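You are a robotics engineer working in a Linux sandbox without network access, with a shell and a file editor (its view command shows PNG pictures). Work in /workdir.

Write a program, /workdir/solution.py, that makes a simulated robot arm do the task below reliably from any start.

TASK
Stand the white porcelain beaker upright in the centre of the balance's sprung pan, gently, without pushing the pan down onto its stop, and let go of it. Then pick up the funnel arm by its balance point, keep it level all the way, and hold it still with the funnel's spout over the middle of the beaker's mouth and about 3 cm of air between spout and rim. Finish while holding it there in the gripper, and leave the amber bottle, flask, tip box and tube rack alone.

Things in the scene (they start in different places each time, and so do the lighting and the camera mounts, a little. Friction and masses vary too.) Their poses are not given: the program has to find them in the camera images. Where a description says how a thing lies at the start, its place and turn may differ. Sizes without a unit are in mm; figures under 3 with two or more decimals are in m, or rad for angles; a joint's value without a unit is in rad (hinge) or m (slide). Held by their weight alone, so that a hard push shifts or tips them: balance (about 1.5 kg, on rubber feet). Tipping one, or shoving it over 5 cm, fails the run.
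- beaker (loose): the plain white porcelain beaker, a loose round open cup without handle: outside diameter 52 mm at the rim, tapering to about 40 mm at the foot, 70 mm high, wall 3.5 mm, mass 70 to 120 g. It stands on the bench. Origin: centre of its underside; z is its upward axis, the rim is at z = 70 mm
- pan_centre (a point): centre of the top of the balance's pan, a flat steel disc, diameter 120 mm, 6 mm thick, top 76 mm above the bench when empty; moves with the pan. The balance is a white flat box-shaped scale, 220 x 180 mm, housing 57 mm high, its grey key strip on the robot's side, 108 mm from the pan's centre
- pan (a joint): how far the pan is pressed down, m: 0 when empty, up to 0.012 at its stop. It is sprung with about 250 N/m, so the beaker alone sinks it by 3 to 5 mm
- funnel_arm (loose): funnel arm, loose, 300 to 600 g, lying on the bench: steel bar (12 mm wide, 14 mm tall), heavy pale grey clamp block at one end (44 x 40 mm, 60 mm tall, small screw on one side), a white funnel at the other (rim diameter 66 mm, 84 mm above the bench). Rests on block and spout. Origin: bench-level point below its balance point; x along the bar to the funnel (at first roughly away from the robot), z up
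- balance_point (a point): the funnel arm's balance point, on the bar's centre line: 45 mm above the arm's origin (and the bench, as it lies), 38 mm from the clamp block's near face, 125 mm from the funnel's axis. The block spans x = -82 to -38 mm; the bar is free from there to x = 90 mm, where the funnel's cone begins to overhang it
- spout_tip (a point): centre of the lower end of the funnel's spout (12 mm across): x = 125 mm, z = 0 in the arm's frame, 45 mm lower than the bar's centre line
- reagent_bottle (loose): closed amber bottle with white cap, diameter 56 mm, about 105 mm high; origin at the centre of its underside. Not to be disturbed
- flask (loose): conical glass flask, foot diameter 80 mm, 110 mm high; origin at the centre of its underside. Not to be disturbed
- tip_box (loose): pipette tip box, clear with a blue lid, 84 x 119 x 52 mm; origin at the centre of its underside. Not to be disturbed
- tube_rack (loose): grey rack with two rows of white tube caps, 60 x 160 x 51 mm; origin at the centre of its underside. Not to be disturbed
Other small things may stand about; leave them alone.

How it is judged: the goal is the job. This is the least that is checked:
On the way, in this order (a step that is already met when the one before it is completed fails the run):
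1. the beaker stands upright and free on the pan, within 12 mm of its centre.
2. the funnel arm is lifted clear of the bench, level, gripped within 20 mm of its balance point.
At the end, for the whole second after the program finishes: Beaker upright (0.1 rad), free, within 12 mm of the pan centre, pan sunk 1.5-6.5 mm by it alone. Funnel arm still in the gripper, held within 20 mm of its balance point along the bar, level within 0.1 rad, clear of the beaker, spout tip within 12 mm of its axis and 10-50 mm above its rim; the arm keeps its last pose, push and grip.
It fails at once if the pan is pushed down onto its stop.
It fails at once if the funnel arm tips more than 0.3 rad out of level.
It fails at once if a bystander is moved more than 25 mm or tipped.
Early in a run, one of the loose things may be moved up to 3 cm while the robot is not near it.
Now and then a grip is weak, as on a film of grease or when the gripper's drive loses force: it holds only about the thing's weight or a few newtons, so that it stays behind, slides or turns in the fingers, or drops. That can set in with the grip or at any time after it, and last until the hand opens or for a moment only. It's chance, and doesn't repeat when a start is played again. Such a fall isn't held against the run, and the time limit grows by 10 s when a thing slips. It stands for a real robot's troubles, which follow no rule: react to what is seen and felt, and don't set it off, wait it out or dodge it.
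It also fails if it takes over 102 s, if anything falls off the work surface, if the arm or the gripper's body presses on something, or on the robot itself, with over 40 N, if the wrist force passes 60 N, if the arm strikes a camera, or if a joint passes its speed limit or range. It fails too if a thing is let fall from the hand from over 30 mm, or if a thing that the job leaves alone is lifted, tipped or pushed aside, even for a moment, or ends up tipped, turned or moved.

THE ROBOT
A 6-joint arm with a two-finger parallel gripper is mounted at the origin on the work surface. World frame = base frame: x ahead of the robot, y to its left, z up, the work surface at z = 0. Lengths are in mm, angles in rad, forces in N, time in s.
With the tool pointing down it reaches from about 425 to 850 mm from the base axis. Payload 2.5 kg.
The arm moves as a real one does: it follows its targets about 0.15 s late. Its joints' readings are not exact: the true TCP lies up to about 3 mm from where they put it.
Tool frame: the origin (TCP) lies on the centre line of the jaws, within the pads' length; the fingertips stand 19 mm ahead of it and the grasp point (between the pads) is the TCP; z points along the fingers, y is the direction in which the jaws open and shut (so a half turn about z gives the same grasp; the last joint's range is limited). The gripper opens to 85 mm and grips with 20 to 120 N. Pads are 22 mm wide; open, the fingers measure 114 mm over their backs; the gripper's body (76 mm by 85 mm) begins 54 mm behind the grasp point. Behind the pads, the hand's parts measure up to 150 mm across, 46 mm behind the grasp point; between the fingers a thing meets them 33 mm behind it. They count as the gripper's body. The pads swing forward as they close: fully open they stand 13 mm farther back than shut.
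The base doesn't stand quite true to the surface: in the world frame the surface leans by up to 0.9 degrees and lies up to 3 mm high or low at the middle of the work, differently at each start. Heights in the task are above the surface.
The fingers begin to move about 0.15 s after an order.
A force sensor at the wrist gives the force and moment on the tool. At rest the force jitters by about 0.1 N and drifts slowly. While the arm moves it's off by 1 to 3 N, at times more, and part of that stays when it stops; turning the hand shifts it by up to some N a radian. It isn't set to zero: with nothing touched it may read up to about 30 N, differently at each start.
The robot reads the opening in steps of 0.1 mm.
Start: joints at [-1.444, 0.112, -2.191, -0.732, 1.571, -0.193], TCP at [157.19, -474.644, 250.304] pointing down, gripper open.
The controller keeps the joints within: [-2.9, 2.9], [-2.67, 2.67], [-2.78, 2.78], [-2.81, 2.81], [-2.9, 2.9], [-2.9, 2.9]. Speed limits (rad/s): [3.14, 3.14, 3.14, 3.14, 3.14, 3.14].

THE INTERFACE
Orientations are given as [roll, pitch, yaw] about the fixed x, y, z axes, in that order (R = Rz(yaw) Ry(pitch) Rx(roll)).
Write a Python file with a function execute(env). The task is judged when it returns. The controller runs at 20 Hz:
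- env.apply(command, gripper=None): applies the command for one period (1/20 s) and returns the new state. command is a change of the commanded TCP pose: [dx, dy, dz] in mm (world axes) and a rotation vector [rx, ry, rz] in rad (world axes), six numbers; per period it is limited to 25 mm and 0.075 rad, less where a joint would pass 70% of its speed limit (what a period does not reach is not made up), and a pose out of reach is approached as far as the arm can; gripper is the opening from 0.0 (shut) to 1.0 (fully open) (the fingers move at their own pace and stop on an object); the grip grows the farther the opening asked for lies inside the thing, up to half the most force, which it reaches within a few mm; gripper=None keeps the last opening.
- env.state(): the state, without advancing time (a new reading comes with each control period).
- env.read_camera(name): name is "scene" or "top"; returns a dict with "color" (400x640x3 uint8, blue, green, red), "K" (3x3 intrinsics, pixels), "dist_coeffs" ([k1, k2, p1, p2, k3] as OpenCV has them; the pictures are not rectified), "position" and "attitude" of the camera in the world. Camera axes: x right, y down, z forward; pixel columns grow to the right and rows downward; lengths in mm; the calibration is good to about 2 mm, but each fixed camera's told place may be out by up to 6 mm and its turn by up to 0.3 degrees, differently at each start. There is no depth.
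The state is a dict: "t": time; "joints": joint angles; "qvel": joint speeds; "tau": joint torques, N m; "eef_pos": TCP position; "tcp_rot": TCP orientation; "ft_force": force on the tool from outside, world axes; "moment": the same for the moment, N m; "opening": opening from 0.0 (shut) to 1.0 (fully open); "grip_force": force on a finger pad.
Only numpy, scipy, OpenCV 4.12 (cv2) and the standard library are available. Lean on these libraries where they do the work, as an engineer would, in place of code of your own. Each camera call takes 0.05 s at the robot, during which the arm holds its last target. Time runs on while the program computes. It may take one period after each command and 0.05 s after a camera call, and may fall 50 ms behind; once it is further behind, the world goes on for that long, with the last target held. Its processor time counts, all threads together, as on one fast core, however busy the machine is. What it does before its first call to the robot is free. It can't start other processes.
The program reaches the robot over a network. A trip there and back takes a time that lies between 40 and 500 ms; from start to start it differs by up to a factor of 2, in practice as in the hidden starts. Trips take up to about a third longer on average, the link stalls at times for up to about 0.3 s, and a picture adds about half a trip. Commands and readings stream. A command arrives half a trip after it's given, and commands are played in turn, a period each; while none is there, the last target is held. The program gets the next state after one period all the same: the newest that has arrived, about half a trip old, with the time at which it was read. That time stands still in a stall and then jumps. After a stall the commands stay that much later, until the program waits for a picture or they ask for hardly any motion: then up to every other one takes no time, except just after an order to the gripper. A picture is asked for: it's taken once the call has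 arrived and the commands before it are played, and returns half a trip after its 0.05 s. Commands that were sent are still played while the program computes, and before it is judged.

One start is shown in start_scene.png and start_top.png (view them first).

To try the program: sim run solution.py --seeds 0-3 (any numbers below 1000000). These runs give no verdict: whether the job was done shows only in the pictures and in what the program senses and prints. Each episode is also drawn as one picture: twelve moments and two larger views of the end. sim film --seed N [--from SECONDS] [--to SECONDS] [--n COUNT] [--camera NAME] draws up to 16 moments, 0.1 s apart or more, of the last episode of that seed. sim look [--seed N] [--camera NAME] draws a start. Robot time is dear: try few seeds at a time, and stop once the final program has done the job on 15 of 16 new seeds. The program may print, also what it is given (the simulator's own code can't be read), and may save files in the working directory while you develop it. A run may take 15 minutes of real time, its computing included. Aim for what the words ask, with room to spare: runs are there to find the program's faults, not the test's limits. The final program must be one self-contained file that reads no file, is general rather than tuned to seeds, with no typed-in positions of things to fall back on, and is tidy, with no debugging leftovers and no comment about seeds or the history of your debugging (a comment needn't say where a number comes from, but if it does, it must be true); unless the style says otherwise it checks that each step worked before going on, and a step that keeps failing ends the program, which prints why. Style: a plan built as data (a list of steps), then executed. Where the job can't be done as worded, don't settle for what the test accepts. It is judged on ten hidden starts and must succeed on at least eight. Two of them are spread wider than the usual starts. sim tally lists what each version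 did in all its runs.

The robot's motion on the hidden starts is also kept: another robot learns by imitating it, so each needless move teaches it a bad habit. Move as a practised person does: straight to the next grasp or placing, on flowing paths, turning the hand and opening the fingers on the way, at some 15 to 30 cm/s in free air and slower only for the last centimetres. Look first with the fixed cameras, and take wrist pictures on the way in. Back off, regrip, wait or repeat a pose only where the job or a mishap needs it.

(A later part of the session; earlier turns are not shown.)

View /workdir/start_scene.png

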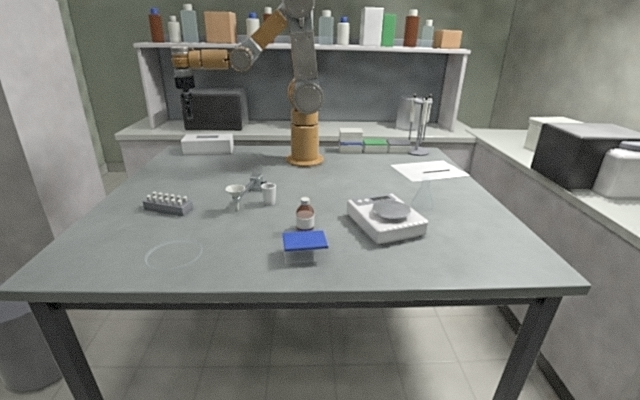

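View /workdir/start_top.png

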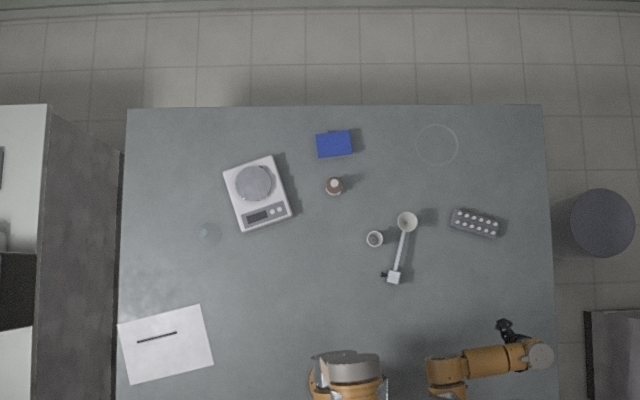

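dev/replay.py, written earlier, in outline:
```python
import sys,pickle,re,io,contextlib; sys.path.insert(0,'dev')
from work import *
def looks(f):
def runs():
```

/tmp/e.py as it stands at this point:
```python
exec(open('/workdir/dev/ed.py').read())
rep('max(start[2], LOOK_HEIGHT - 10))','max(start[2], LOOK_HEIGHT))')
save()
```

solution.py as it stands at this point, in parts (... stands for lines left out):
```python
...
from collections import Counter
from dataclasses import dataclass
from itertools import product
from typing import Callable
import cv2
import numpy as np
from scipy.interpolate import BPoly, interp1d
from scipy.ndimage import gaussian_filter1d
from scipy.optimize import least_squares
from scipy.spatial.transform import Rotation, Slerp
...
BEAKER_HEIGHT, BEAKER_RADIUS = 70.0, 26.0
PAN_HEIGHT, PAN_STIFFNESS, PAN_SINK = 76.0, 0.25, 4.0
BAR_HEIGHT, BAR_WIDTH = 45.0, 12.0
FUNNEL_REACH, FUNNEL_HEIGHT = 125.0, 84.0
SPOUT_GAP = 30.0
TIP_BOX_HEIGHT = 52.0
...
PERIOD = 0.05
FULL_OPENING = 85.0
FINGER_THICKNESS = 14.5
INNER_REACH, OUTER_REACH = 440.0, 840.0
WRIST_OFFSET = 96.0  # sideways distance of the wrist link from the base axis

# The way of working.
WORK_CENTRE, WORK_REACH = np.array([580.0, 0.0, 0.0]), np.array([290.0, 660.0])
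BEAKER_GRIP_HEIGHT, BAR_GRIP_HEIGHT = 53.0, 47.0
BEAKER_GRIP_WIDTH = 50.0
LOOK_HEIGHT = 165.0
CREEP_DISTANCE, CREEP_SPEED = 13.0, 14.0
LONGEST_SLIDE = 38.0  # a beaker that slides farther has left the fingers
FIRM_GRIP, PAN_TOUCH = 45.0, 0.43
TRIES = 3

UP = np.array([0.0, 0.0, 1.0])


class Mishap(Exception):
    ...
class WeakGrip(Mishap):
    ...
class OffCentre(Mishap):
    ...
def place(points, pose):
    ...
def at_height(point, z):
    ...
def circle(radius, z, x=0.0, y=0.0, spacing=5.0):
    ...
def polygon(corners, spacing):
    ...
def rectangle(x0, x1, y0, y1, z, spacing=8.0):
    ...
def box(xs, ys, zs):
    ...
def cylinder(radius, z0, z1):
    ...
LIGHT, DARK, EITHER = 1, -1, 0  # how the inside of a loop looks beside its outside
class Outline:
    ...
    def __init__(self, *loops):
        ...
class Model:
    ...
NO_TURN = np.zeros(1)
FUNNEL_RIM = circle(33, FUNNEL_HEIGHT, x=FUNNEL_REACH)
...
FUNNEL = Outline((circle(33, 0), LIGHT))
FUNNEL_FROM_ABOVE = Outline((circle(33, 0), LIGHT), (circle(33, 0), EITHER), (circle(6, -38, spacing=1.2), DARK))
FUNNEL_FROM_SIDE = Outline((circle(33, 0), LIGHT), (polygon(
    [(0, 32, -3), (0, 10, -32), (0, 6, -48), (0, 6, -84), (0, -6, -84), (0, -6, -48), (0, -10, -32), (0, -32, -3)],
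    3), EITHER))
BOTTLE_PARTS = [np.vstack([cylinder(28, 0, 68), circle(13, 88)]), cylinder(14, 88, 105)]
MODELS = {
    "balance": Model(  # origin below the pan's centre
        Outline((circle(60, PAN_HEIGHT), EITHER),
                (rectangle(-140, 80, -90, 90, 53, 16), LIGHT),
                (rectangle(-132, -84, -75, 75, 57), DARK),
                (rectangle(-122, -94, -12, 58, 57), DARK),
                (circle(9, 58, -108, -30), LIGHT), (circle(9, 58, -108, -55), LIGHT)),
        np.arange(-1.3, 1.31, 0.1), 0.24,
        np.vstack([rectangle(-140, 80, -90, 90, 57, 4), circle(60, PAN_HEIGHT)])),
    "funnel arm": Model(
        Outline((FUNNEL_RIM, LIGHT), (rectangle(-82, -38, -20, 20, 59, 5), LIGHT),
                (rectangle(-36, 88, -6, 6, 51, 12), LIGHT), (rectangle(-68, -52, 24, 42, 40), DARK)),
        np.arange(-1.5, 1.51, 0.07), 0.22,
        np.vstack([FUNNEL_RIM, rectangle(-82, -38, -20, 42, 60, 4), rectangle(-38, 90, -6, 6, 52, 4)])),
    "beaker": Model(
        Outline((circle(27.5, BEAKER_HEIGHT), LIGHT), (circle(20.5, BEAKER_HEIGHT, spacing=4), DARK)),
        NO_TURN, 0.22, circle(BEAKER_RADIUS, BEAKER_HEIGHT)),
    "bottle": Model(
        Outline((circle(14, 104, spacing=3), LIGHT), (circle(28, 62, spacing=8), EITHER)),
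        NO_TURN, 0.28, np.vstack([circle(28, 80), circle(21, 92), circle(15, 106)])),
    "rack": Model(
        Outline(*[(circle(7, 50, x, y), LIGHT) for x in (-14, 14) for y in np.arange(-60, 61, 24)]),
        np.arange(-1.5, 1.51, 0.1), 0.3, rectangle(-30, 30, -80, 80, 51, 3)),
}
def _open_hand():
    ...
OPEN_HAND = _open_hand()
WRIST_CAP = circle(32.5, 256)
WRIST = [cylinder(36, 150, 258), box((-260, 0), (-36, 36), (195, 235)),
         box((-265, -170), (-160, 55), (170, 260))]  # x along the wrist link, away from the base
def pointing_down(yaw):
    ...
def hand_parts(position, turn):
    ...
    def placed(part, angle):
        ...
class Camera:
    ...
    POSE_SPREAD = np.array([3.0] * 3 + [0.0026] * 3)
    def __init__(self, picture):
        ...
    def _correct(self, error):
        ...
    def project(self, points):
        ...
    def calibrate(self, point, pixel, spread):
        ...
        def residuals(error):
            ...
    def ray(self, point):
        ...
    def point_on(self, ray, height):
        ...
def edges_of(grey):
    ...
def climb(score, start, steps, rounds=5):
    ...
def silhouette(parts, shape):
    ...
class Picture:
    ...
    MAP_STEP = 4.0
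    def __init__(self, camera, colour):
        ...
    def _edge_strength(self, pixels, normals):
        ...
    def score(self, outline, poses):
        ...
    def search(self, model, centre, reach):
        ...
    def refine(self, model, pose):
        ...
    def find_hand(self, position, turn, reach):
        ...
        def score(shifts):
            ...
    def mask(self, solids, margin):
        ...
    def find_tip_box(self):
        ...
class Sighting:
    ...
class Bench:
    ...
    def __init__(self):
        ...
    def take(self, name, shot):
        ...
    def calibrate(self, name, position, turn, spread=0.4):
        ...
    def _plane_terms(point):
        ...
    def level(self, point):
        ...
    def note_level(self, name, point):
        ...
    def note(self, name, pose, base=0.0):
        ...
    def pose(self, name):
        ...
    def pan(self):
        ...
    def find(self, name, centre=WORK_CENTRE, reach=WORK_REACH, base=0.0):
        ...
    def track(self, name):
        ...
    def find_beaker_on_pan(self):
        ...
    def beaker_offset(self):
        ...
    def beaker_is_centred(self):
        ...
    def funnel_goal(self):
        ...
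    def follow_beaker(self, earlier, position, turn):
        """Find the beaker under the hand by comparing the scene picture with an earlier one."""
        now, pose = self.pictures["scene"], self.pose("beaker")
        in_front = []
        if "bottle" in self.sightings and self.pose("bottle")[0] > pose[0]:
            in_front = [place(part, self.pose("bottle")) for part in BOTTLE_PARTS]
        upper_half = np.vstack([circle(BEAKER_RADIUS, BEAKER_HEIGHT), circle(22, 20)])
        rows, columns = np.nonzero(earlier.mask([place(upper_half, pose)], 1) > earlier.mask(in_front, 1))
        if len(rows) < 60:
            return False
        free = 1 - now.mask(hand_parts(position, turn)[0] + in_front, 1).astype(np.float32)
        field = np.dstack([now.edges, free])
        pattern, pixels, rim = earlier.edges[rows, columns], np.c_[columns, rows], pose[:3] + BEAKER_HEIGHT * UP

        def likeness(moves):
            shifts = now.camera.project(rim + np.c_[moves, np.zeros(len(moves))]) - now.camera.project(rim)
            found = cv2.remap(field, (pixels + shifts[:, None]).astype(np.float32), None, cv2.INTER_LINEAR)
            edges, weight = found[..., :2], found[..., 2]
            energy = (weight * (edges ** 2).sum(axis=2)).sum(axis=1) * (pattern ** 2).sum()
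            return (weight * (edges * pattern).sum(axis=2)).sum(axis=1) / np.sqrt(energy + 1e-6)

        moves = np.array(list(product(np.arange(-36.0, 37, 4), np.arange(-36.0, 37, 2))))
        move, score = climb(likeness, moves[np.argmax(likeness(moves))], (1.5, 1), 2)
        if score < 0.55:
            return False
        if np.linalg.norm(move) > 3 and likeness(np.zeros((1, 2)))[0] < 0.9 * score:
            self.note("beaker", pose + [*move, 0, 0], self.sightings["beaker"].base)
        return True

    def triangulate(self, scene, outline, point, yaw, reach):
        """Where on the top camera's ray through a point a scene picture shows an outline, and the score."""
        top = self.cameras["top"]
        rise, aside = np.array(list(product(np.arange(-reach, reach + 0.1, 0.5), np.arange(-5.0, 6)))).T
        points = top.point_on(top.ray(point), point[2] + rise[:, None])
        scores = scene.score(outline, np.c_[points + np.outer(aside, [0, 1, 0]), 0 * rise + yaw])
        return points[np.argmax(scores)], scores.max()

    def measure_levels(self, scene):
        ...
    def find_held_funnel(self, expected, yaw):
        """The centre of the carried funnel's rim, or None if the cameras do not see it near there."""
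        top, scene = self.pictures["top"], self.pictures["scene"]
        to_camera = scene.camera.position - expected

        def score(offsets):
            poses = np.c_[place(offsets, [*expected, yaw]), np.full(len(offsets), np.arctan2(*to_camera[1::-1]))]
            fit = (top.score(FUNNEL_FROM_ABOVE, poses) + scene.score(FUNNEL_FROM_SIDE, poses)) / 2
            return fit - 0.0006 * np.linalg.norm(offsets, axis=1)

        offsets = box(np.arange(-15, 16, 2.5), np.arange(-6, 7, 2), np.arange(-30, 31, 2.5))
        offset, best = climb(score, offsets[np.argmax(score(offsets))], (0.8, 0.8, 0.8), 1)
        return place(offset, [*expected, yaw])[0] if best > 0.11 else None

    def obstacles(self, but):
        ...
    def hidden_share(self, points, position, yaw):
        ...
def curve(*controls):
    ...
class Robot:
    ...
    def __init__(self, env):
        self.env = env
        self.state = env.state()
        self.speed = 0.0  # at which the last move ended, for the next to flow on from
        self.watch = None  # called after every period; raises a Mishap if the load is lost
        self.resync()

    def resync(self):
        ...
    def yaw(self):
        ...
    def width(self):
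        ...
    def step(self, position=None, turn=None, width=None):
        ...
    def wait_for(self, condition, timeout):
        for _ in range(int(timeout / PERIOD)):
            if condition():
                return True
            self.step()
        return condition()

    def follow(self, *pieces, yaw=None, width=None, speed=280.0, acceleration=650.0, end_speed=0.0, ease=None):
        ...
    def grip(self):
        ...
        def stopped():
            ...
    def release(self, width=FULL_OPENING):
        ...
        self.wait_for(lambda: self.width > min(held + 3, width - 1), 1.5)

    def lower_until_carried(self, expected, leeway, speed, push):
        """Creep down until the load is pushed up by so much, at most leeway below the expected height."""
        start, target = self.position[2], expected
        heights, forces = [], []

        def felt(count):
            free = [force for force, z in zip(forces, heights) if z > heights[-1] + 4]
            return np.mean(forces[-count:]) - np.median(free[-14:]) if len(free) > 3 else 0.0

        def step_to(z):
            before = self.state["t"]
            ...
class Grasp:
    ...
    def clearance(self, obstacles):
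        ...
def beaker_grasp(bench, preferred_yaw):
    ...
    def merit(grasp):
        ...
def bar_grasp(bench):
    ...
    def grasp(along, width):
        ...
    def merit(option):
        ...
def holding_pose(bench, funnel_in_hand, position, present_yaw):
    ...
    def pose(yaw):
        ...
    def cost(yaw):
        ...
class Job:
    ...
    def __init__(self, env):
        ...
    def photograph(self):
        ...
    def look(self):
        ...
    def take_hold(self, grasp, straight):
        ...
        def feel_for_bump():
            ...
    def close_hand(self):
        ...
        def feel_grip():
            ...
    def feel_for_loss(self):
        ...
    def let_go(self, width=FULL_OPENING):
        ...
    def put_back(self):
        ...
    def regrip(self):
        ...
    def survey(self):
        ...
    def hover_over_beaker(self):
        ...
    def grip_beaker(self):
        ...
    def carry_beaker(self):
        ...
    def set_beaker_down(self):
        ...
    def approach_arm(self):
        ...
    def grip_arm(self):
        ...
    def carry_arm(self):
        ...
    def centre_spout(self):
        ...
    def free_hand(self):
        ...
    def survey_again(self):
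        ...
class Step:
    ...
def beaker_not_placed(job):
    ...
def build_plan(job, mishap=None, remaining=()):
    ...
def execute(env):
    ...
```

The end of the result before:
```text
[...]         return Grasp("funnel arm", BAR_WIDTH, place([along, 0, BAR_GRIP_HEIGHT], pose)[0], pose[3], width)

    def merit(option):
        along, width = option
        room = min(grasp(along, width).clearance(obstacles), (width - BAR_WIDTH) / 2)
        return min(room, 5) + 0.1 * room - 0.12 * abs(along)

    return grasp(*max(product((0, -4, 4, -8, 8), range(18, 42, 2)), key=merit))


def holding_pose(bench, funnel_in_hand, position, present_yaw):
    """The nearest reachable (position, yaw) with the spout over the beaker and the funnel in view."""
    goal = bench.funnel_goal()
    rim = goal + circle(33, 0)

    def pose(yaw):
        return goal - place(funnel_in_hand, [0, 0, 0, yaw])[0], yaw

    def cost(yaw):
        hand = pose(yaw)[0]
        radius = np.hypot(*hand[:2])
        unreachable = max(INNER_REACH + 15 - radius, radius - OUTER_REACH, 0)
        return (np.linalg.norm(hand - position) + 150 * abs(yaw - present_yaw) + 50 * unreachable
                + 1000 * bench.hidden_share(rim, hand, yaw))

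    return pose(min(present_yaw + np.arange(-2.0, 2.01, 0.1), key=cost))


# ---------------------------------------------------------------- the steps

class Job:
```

```bash
cd /workdir; cat > /tmp/e.py <<'E'
exec(open('/workdir/dev/ed.py').read())
rep('= 53.0, 47.0','= 53.0, BAR_HEIGHT + 2')
rep('def felt(count):','def felt():'); rep('forces[-count:]','forces[-3:]'); s=s.replace('felt(3)','felt()')
rep('FIRM_GRIP, PAN_TOUCH = 45.0, 0.43','FIRM_GRIP = 45.0  # on a pad\nPAN_TOUCH = 0.43  # the push that shows the beaker to be on the pan')
rep('0 * rise + yaw','np.full(len(rise), yaw)')
rep('np.arctan2(*to_camera[1::-1])','facing')
rep('        to_camera = scene.camera.position - expected\n','        to_camera = scene.camera.position - expected\n        facing = np.arctan2(to_camera[1], to_camera[0])\n')
rep('raises a Mishap if the load is lost','raises a Mishap if something is amiss')
rep('''                return True
            self.step()
        return condition()
''','''                return
            self.step()
''')
save()
E
python3 /tmp/e.py; grep -v '#DBG' dev/work.py > solution.py; sim run solution.py --seeds 2000-2007 | sed 's/(forces smoothed.*limit)//'; cat > dev/ends.py <<'E'
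import cv2,numpy as np,glob,sys,os
L=[]
for s in range(int(sys.argv[1]),int(sys.argv[2])+1):
    im=cv2.imread(max(glob.glob(f'/workdir/pics/film_*_{s}.png'),key=os.path.getmtime))[675:]
    a=np.hstack([im[130:330,140:500],im[110:310,700:1060]]); a=cv2.resize(a,None,fx=1.35,fy=1.35,interpolation=cv2.INTER_CUBIC); cv2.putText(a,str(s),(4,16),0,.6,(0,255,255)); L.append(a)
cv2.imwrite('/workdir/pics/z.png',np.vstack([np.hstack(L[i:i+2]) for i in range(0,len(L),2)]))
E
python3 dev/ends.py 2000 2007
```

View /workdir/pics/z.png

```text
seed 2000: ran (21.58 s, 1.04 s of it while the program computed)
  peaks : {'wrist_N': 6.13, 'joint_speed': 0.23}
  printed:
    The beaker stands 0.8 mm from the pan's centre. The spout is 1.8 mm from its axis and 29 mm over its rim.
    Done.
seed 2001: ran (22.86 s, 1.09 s of it while the program computed)
  peaks : {'wrist_N': 5.13, 'joint_speed': 0.24}
  printed:
    The beaker stands 1.0 mm from the pan's centre. The spout is 0.9 mm from its axis and 32 mm over its rim.
    Done.
seed 2002: ran (24.99 s, 1.08 s of it while the program computed)
  peaks : {'wrist_N': 5.98, 'joint_speed': 0.22}
  printed:
    Mishap in the step 'carry the funnel arm to the beaker': the grip on the funnel arm is weak.
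    The beaker stands 2.1 mm from the pan's centre. The spout is 3.2 mm from its axis and 29 mm over its rim.
    Done.
seed 2003: ran (19.42 s, 1.07 s of it while the program computed)
  peaks : {'wrist_N': 5.92, 'joint_speed': 0.23}
  printed:
    The beaker stands 1.5 mm from the pan's centre. The spout is 1.9 mm from its axis and 30 mm over its rim.
    Done.
seed 2004: ran (26.2 s, 1.41 s of it while the program computed)
  peaks : {'wrist_N': 6.49, 'joint_speed': 0.24}
  printed:
    Mishap in the step 'check the beaker on the way to the funnel arm': the beaker stands 18 mm off the pan's centre.
    The beaker stands 1.8 mm from the pan's centre. The spout is 1.2 mm from its axis and 28 mm over its rim.
    Done.
seed 2005: ran (20.27 s, 1.02 s of it while the program computed)
  peaks : {'wrist_N': 6.79, 'joint_speed': 0.25}
  printed:
    The beaker stands 0.8 mm from the pan's centre. The spout is 0.5 mm from its axis and 29 mm over its rim.
    Done.
seed 2006: ran (20.82 s, 1.05 s of it while the program computed)
  peaks : {'wrist_N': 6.7, 'joint_speed': 0.31}
  printed:
    The beaker stands 1.5 mm from the pan's centre. The spout is 3.6 mm from its axis and 27 mm over its rim.
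    Done.
seed 2007: ran (22.82 s, 1.07 s of it while the program computed)
  peaks : {'wrist_N': 5.74, 'joint_speed': 0.29}
  printed:
    Mishap in the step 'carry the beaker to the pan': the grip on the beaker is weak.
    The beaker stands 0.0 mm from the pan's centre. The spout is 1.5 mm from its axis and 27 mm over its rim.
    Done.
seed 2000 drawn, picture: /workdir/pics/film_41_2000.png
seed 2001 drawn, picture: /workdir/pics/film_41_2001.png
seed 2002 drawn, picture: /workdir/pics/film_41_2002.png
seed 2003 drawn, picture: /workdir/pics/film_41_2003.png
seed 2004 drawn, picture: /workdir/pics/film_41_2004.png
seed 2005 drawn, picture: /workdir/pics/film_41_2005.png
seed 2006 drawn, picture: /workdir/pics/film_41_2006.png
seed 2007 drawn, picture: /workdir/pics/film_41_2007.png
8 run
```

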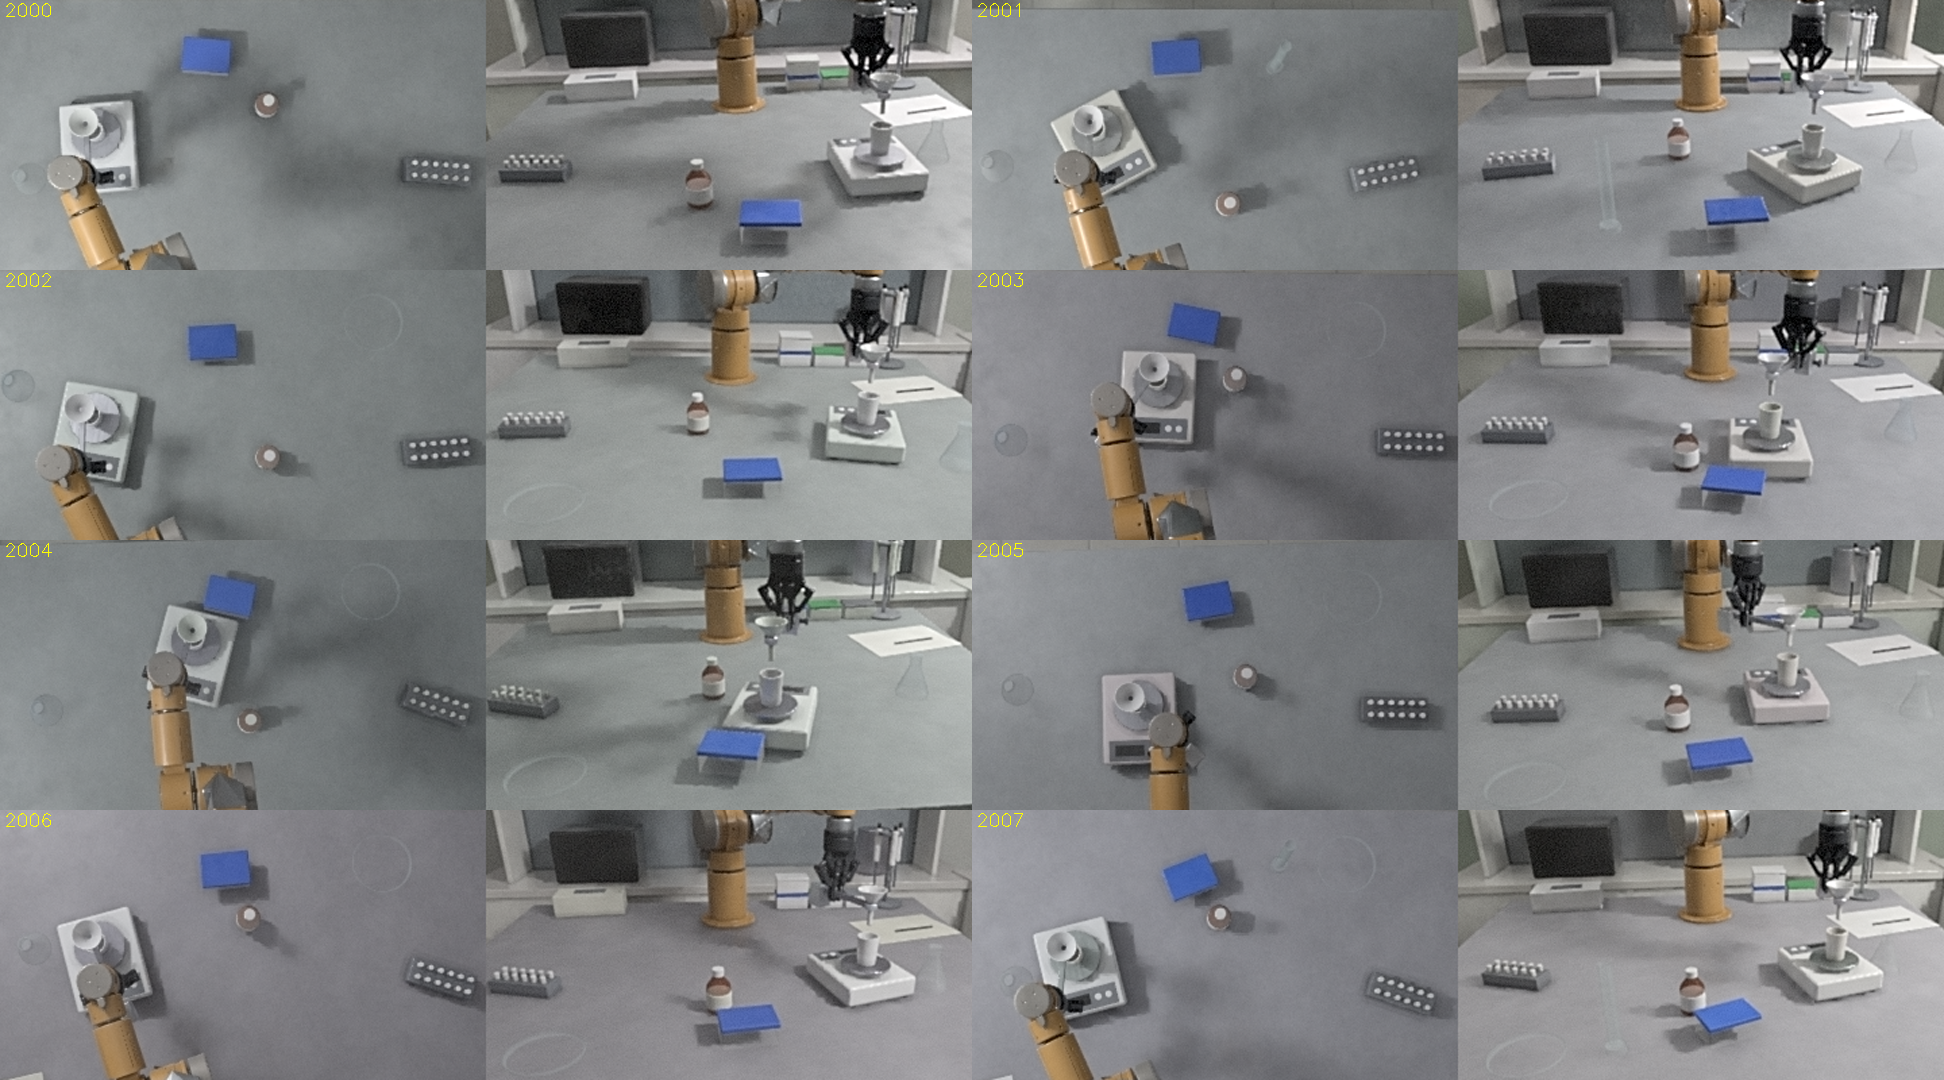

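```bash
cd /workdir; sim run solution.py --seeds 2008-2015 | sed 's/(forces smoothed.*limit)//' | grep -v drawn; python3 dev/ends.py 2008 2015; sim tally; python3 - <<'E'
import sys; sys.path.insert(0,'dev')
from replay import *
for seed,f in runs()[8:]:
    A=[x[3] for x in pickle.load(open(f,'rb')) if x[0]=='a']; g=np.array([a['grip_force']>45 and a['opening']>.5 for a in A]); F=np.array([a['ft_force'][2] for a in A]); z=np.array([a['eef_pos'][2] for a in A])
    for j in np.nonzero(g[:-1]&~g[1:])[0]:
        if z[j]>105: print(seed,'release: peak push',(F[j-14:j+2].max()-np.median(F[j-30:j-18])).round(2),'dip below release z',(z[j]-z[j-14:j+8].min()).round(1))
    for j in np.nonzero(~g[:-1]&g[1:])[0]:
        if z[j]>105: print(seed,'grip on pan',(F[j-3:j+10]-np.median(F[j-8:j-3])).round(1),z[j-3:j+10].round(1))
E
```

View /workdir/pics/z.png

```text
seed 2008: ran (21.25 s, 1.07 s of it while the program computed)
  peaks : {'wrist_N': 7.37, 'joint_speed': 0.46}
  printed:
    The beaker stands 1.8 mm from the pan's centre. The spout is 1.8 mm from its axis and 29 mm over its rim.
    Done.
seed 2009: ran (21.34 s, 1.08 s of it while the program computed)
  peaks : {'wrist_N': 7.19, 'joint_speed': 0.2}
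  printed:
    The beaker stands 0.5 mm from the pan's centre. The spout is 2.0 mm from its axis and 26 mm over its rim.
    Done.
seed 2010: ran (21.56 s, 1.07 s of it while the program computed)
  peaks : {'wrist_N': 4.87, 'joint_speed': 0.33}
  printed:
    The beaker stands 1.7 mm from the pan's centre. The spout is 2.8 mm from its axis and 30 mm over its rim.
    Done.
seed 2011: ran (55.33 s, 1.87 s of it while the program computed)
  peaks : {'wrist_N': 6.68, 'joint_speed': 0.32}
  printed:
    Mishap in the step 'centre the spout': the spout does not come to rest over the beaker.
    Mishap in the step 'centre the spout': the funnel arm has slid or turned in the fingers.
    Mishap in the step 'carry the funnel arm to the beaker': the grip on the funnel arm is weak.
    Mishap in the step 'centre the spout': the funnel arm has slid or turned in the fingers.
    Giving up: that step has failed 3 times.
seed 2012: ran (21.16 s, 1.05 s of it while the program computed)
  peaks : {'wrist_N': 6.36, 'joint_speed': 0.23}
  printed:
    The beaker stands 3.7 mm from the pan's centre. The spout is 1.1 mm from its axis and 28 mm over its rim.
    Done.
seed 2013: ran (19.57 s, 1.04 s of it while the program computed)
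  peaks : {'wrist_N': 4.58, 'joint_speed': 0.4}
  printed:
    The beaker stands 3.0 mm from the pan's centre. The spout is 1.3 mm from its axis and 30 mm over its rim.
    Done.
seed 2014: ran (21.78 s, 1.04 s of it while the program computed)
  peaks : {'wrist_N': 6.08, 'joint_speed': 0.25}
  printed:
    The beaker stands 0.6 mm from the pan's centre. The spout is 1.6 mm from its axis and 27 mm over its rim.
    Done.
seed 2015: ran (21.23 s, 1.09 s of it while the program computed)
  peaks : {'wrist_N': 6.19, 'joint_speed': 0.4}
  printed:
    Mishap in the step 'check the beaker on the way to the funnel arm': the balance is no longer to be seen.
    The beaker stands 0.6 mm from the pan's centre. The spout is 1.3 mm from its axis and 25 mm over its rim.
    Done.
8 run
version 1, dev/grab.py: 1 runs, on seeds 0; peak wrist force 0 N, highest fall 0 mm, largest shift of a thing to be left alone 0 mm
version 2, dev/grab.py: 11 runs, on seeds 1-11; peak wrist force 0 N, highest fall 0 mm, largest shift of a thing to be left alone 0 mm
version 3, dev/probe.py: 1 runs, on seeds 1; peak wrist force 1 N, highest fall 0 mm, largest shift of a thing to be left alone 0 mm
version 4, dev/run.py: 1 runs, on seeds 1; peak wrist force 40 N, highest fall 0 mm, largest shift of a thing to be left alone 0 mm
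version 5, dev/run.py: 1 runs, on seeds 1; peak wrist force 6 N, highest fall 0 mm, largest shift of a thing to be left alone 0 mm
version 6, dev/run.py: 6 runs, on seeds 2-7; peak wrist force 6 N, highest fall 0 mm, largest shift of a thing to be left alone 0 mm
version 7, dev/run.py: 10 runs, on seeds 101-110; peak wrist force 13 N, highest fall 0 mm, largest shift of a thing to be left alone 0 mm
version 8, dev/run_fault.py: 1 runs, on seeds 119; peak wrist force 6 N, highest fall 0 mm, largest shift of a thing to be left alone 0 mm
version 9, dev/run_fault.py: 1 runs, on seeds 111; peak wrist force 6 N, highest fall 88 mm, largest shift of a thing to be left alone 0 mm
version 10, solution.py as it stands: 16 runs, on seeds 2000-2015; peak wrist force 7 N, highest fall 0 mm, largest shift of a thing to be left alone 0 mm
101 release: peak push 1.07 dip below release z 0.1
103 release: peak push 1.85 dip below release z 1.1
104 release: peak push 1.42 dip below release z 0.2
105 release: peak push 1.49 dip below release z 0.1
106 release: peak push 1.91 dip below release z 0.6
107 release: peak push 1.13 dip below release z 0.1
108 release: peak push 1.59 dip below release z 1.3
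109 release: peak push 1.84 dip below release z 0.5
110 release: peak push 1.66 dip below release z 1.8
110 release: peak push 1.47 dip below release z 0.1
110 grip on pan [0.6 0.5 0.4 0.4 0.7 0.5 0.7 0.5 0.6 0.7 0.6 0.6 0.7] [120.  120.1 120.1 120.  120.  120.  120.  119.8 119.7 119.6 119.6 119.6 119.6]
```

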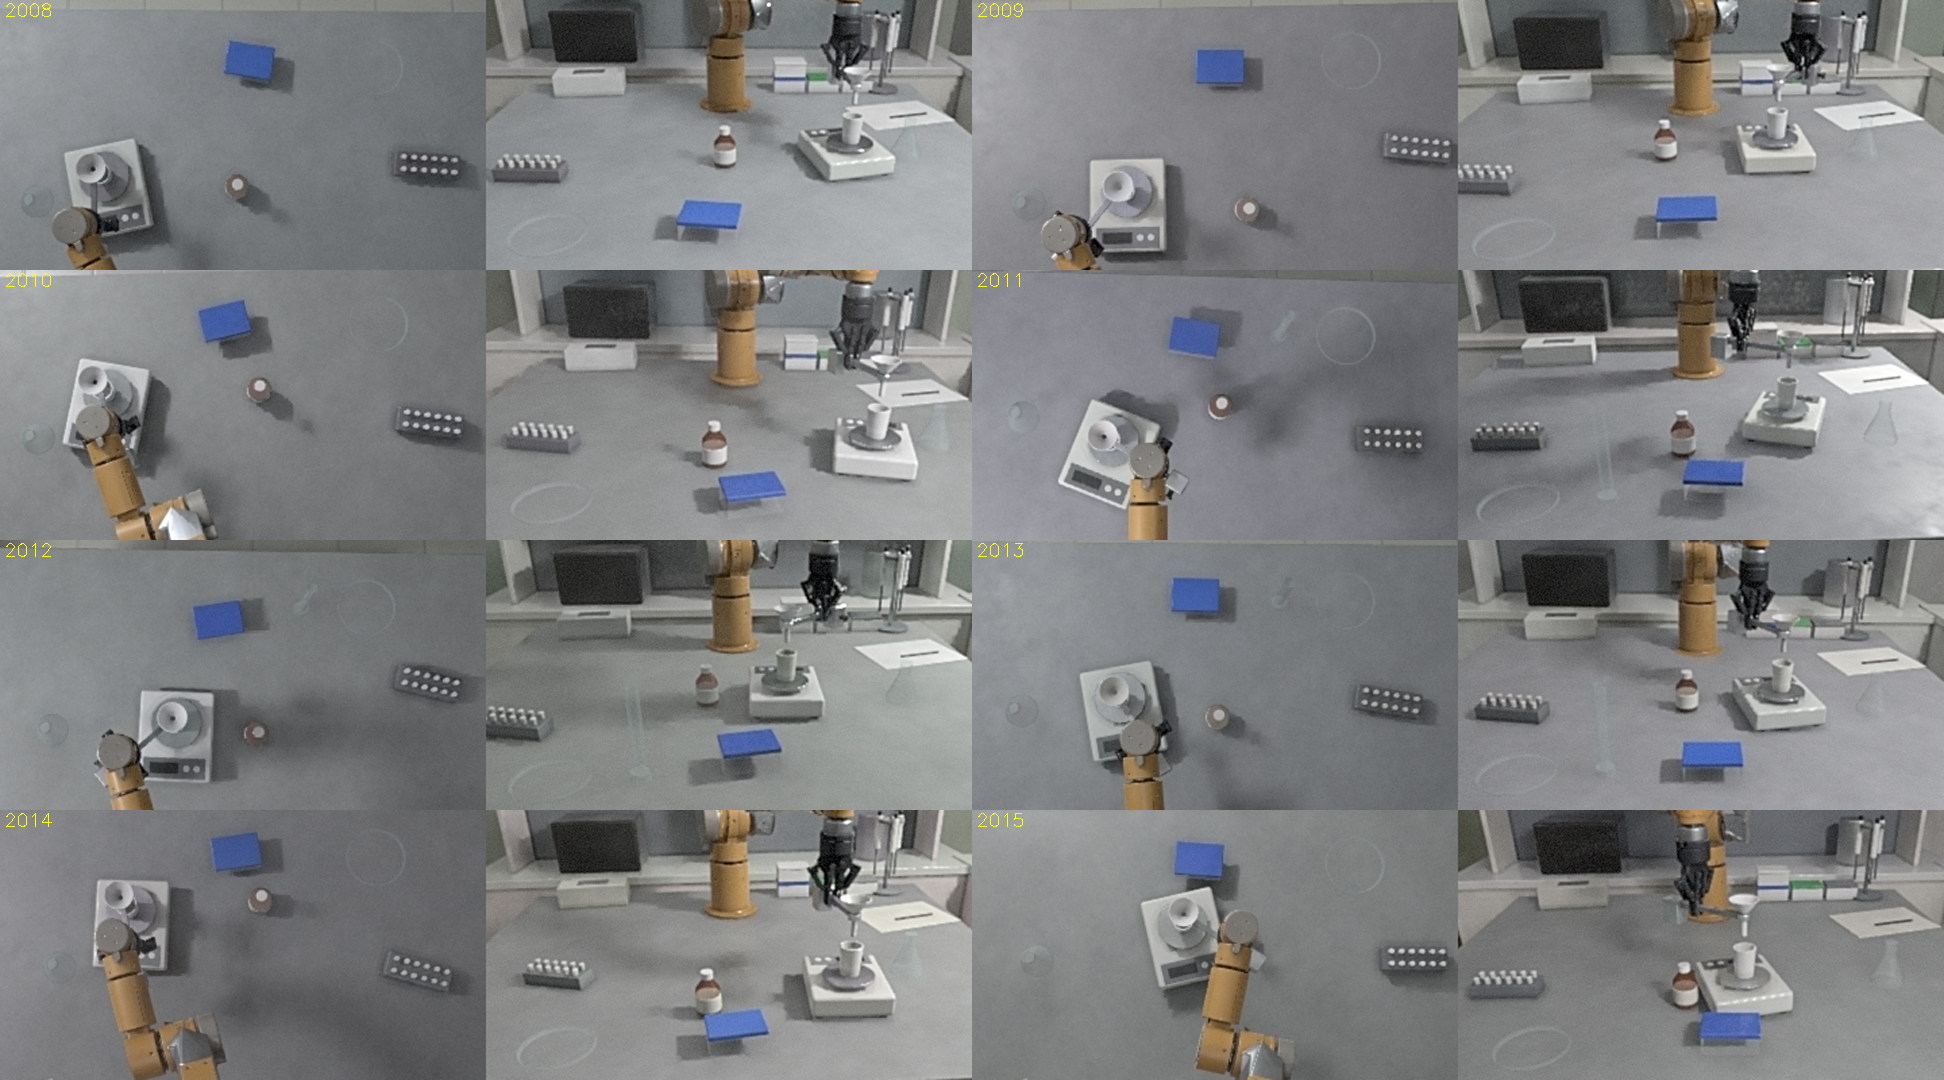

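```bash
cd /workdir; python3 - <<'E'
import cv2,glob,numpy as np
im=cv2.imread(glob.glob('pics/film_*_2011.png')[0]); e=im[675:]
z=np.hstack([cv2.resize(e[205:305,190:320],(600,460),interpolation=cv2.INTER_CUBIC),cv2.resize(e[120:230,880:1023],(600,460),interpolation=cv2.INTER_CUBIC)])
cv2.imwrite('pics/z.png',np.vstack([im[:675],z]))
E
grep -nE "DBG|seed|open\(" solution.py; rm -rf __pycache__; sim tally | tail -1
```

View /workdir/pics/z.png

```text
version 10, solution.py as it stands: 16 runs, on seeds 2000-2015; peak wrist force 7 N, highest fall 0 mm, largest shift of a thing to be left alone 0 mm
```

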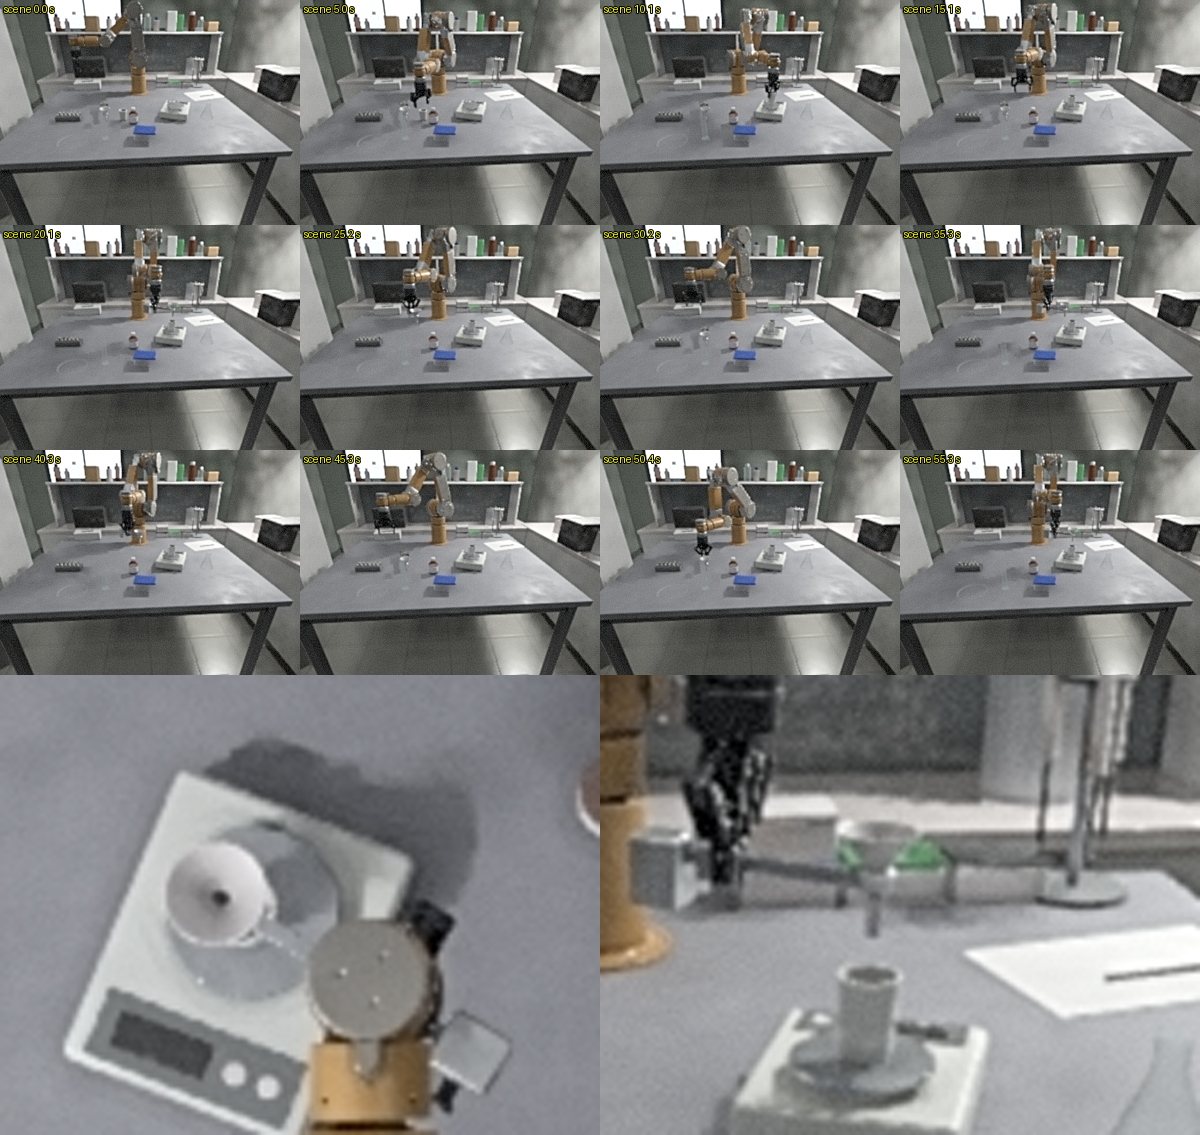

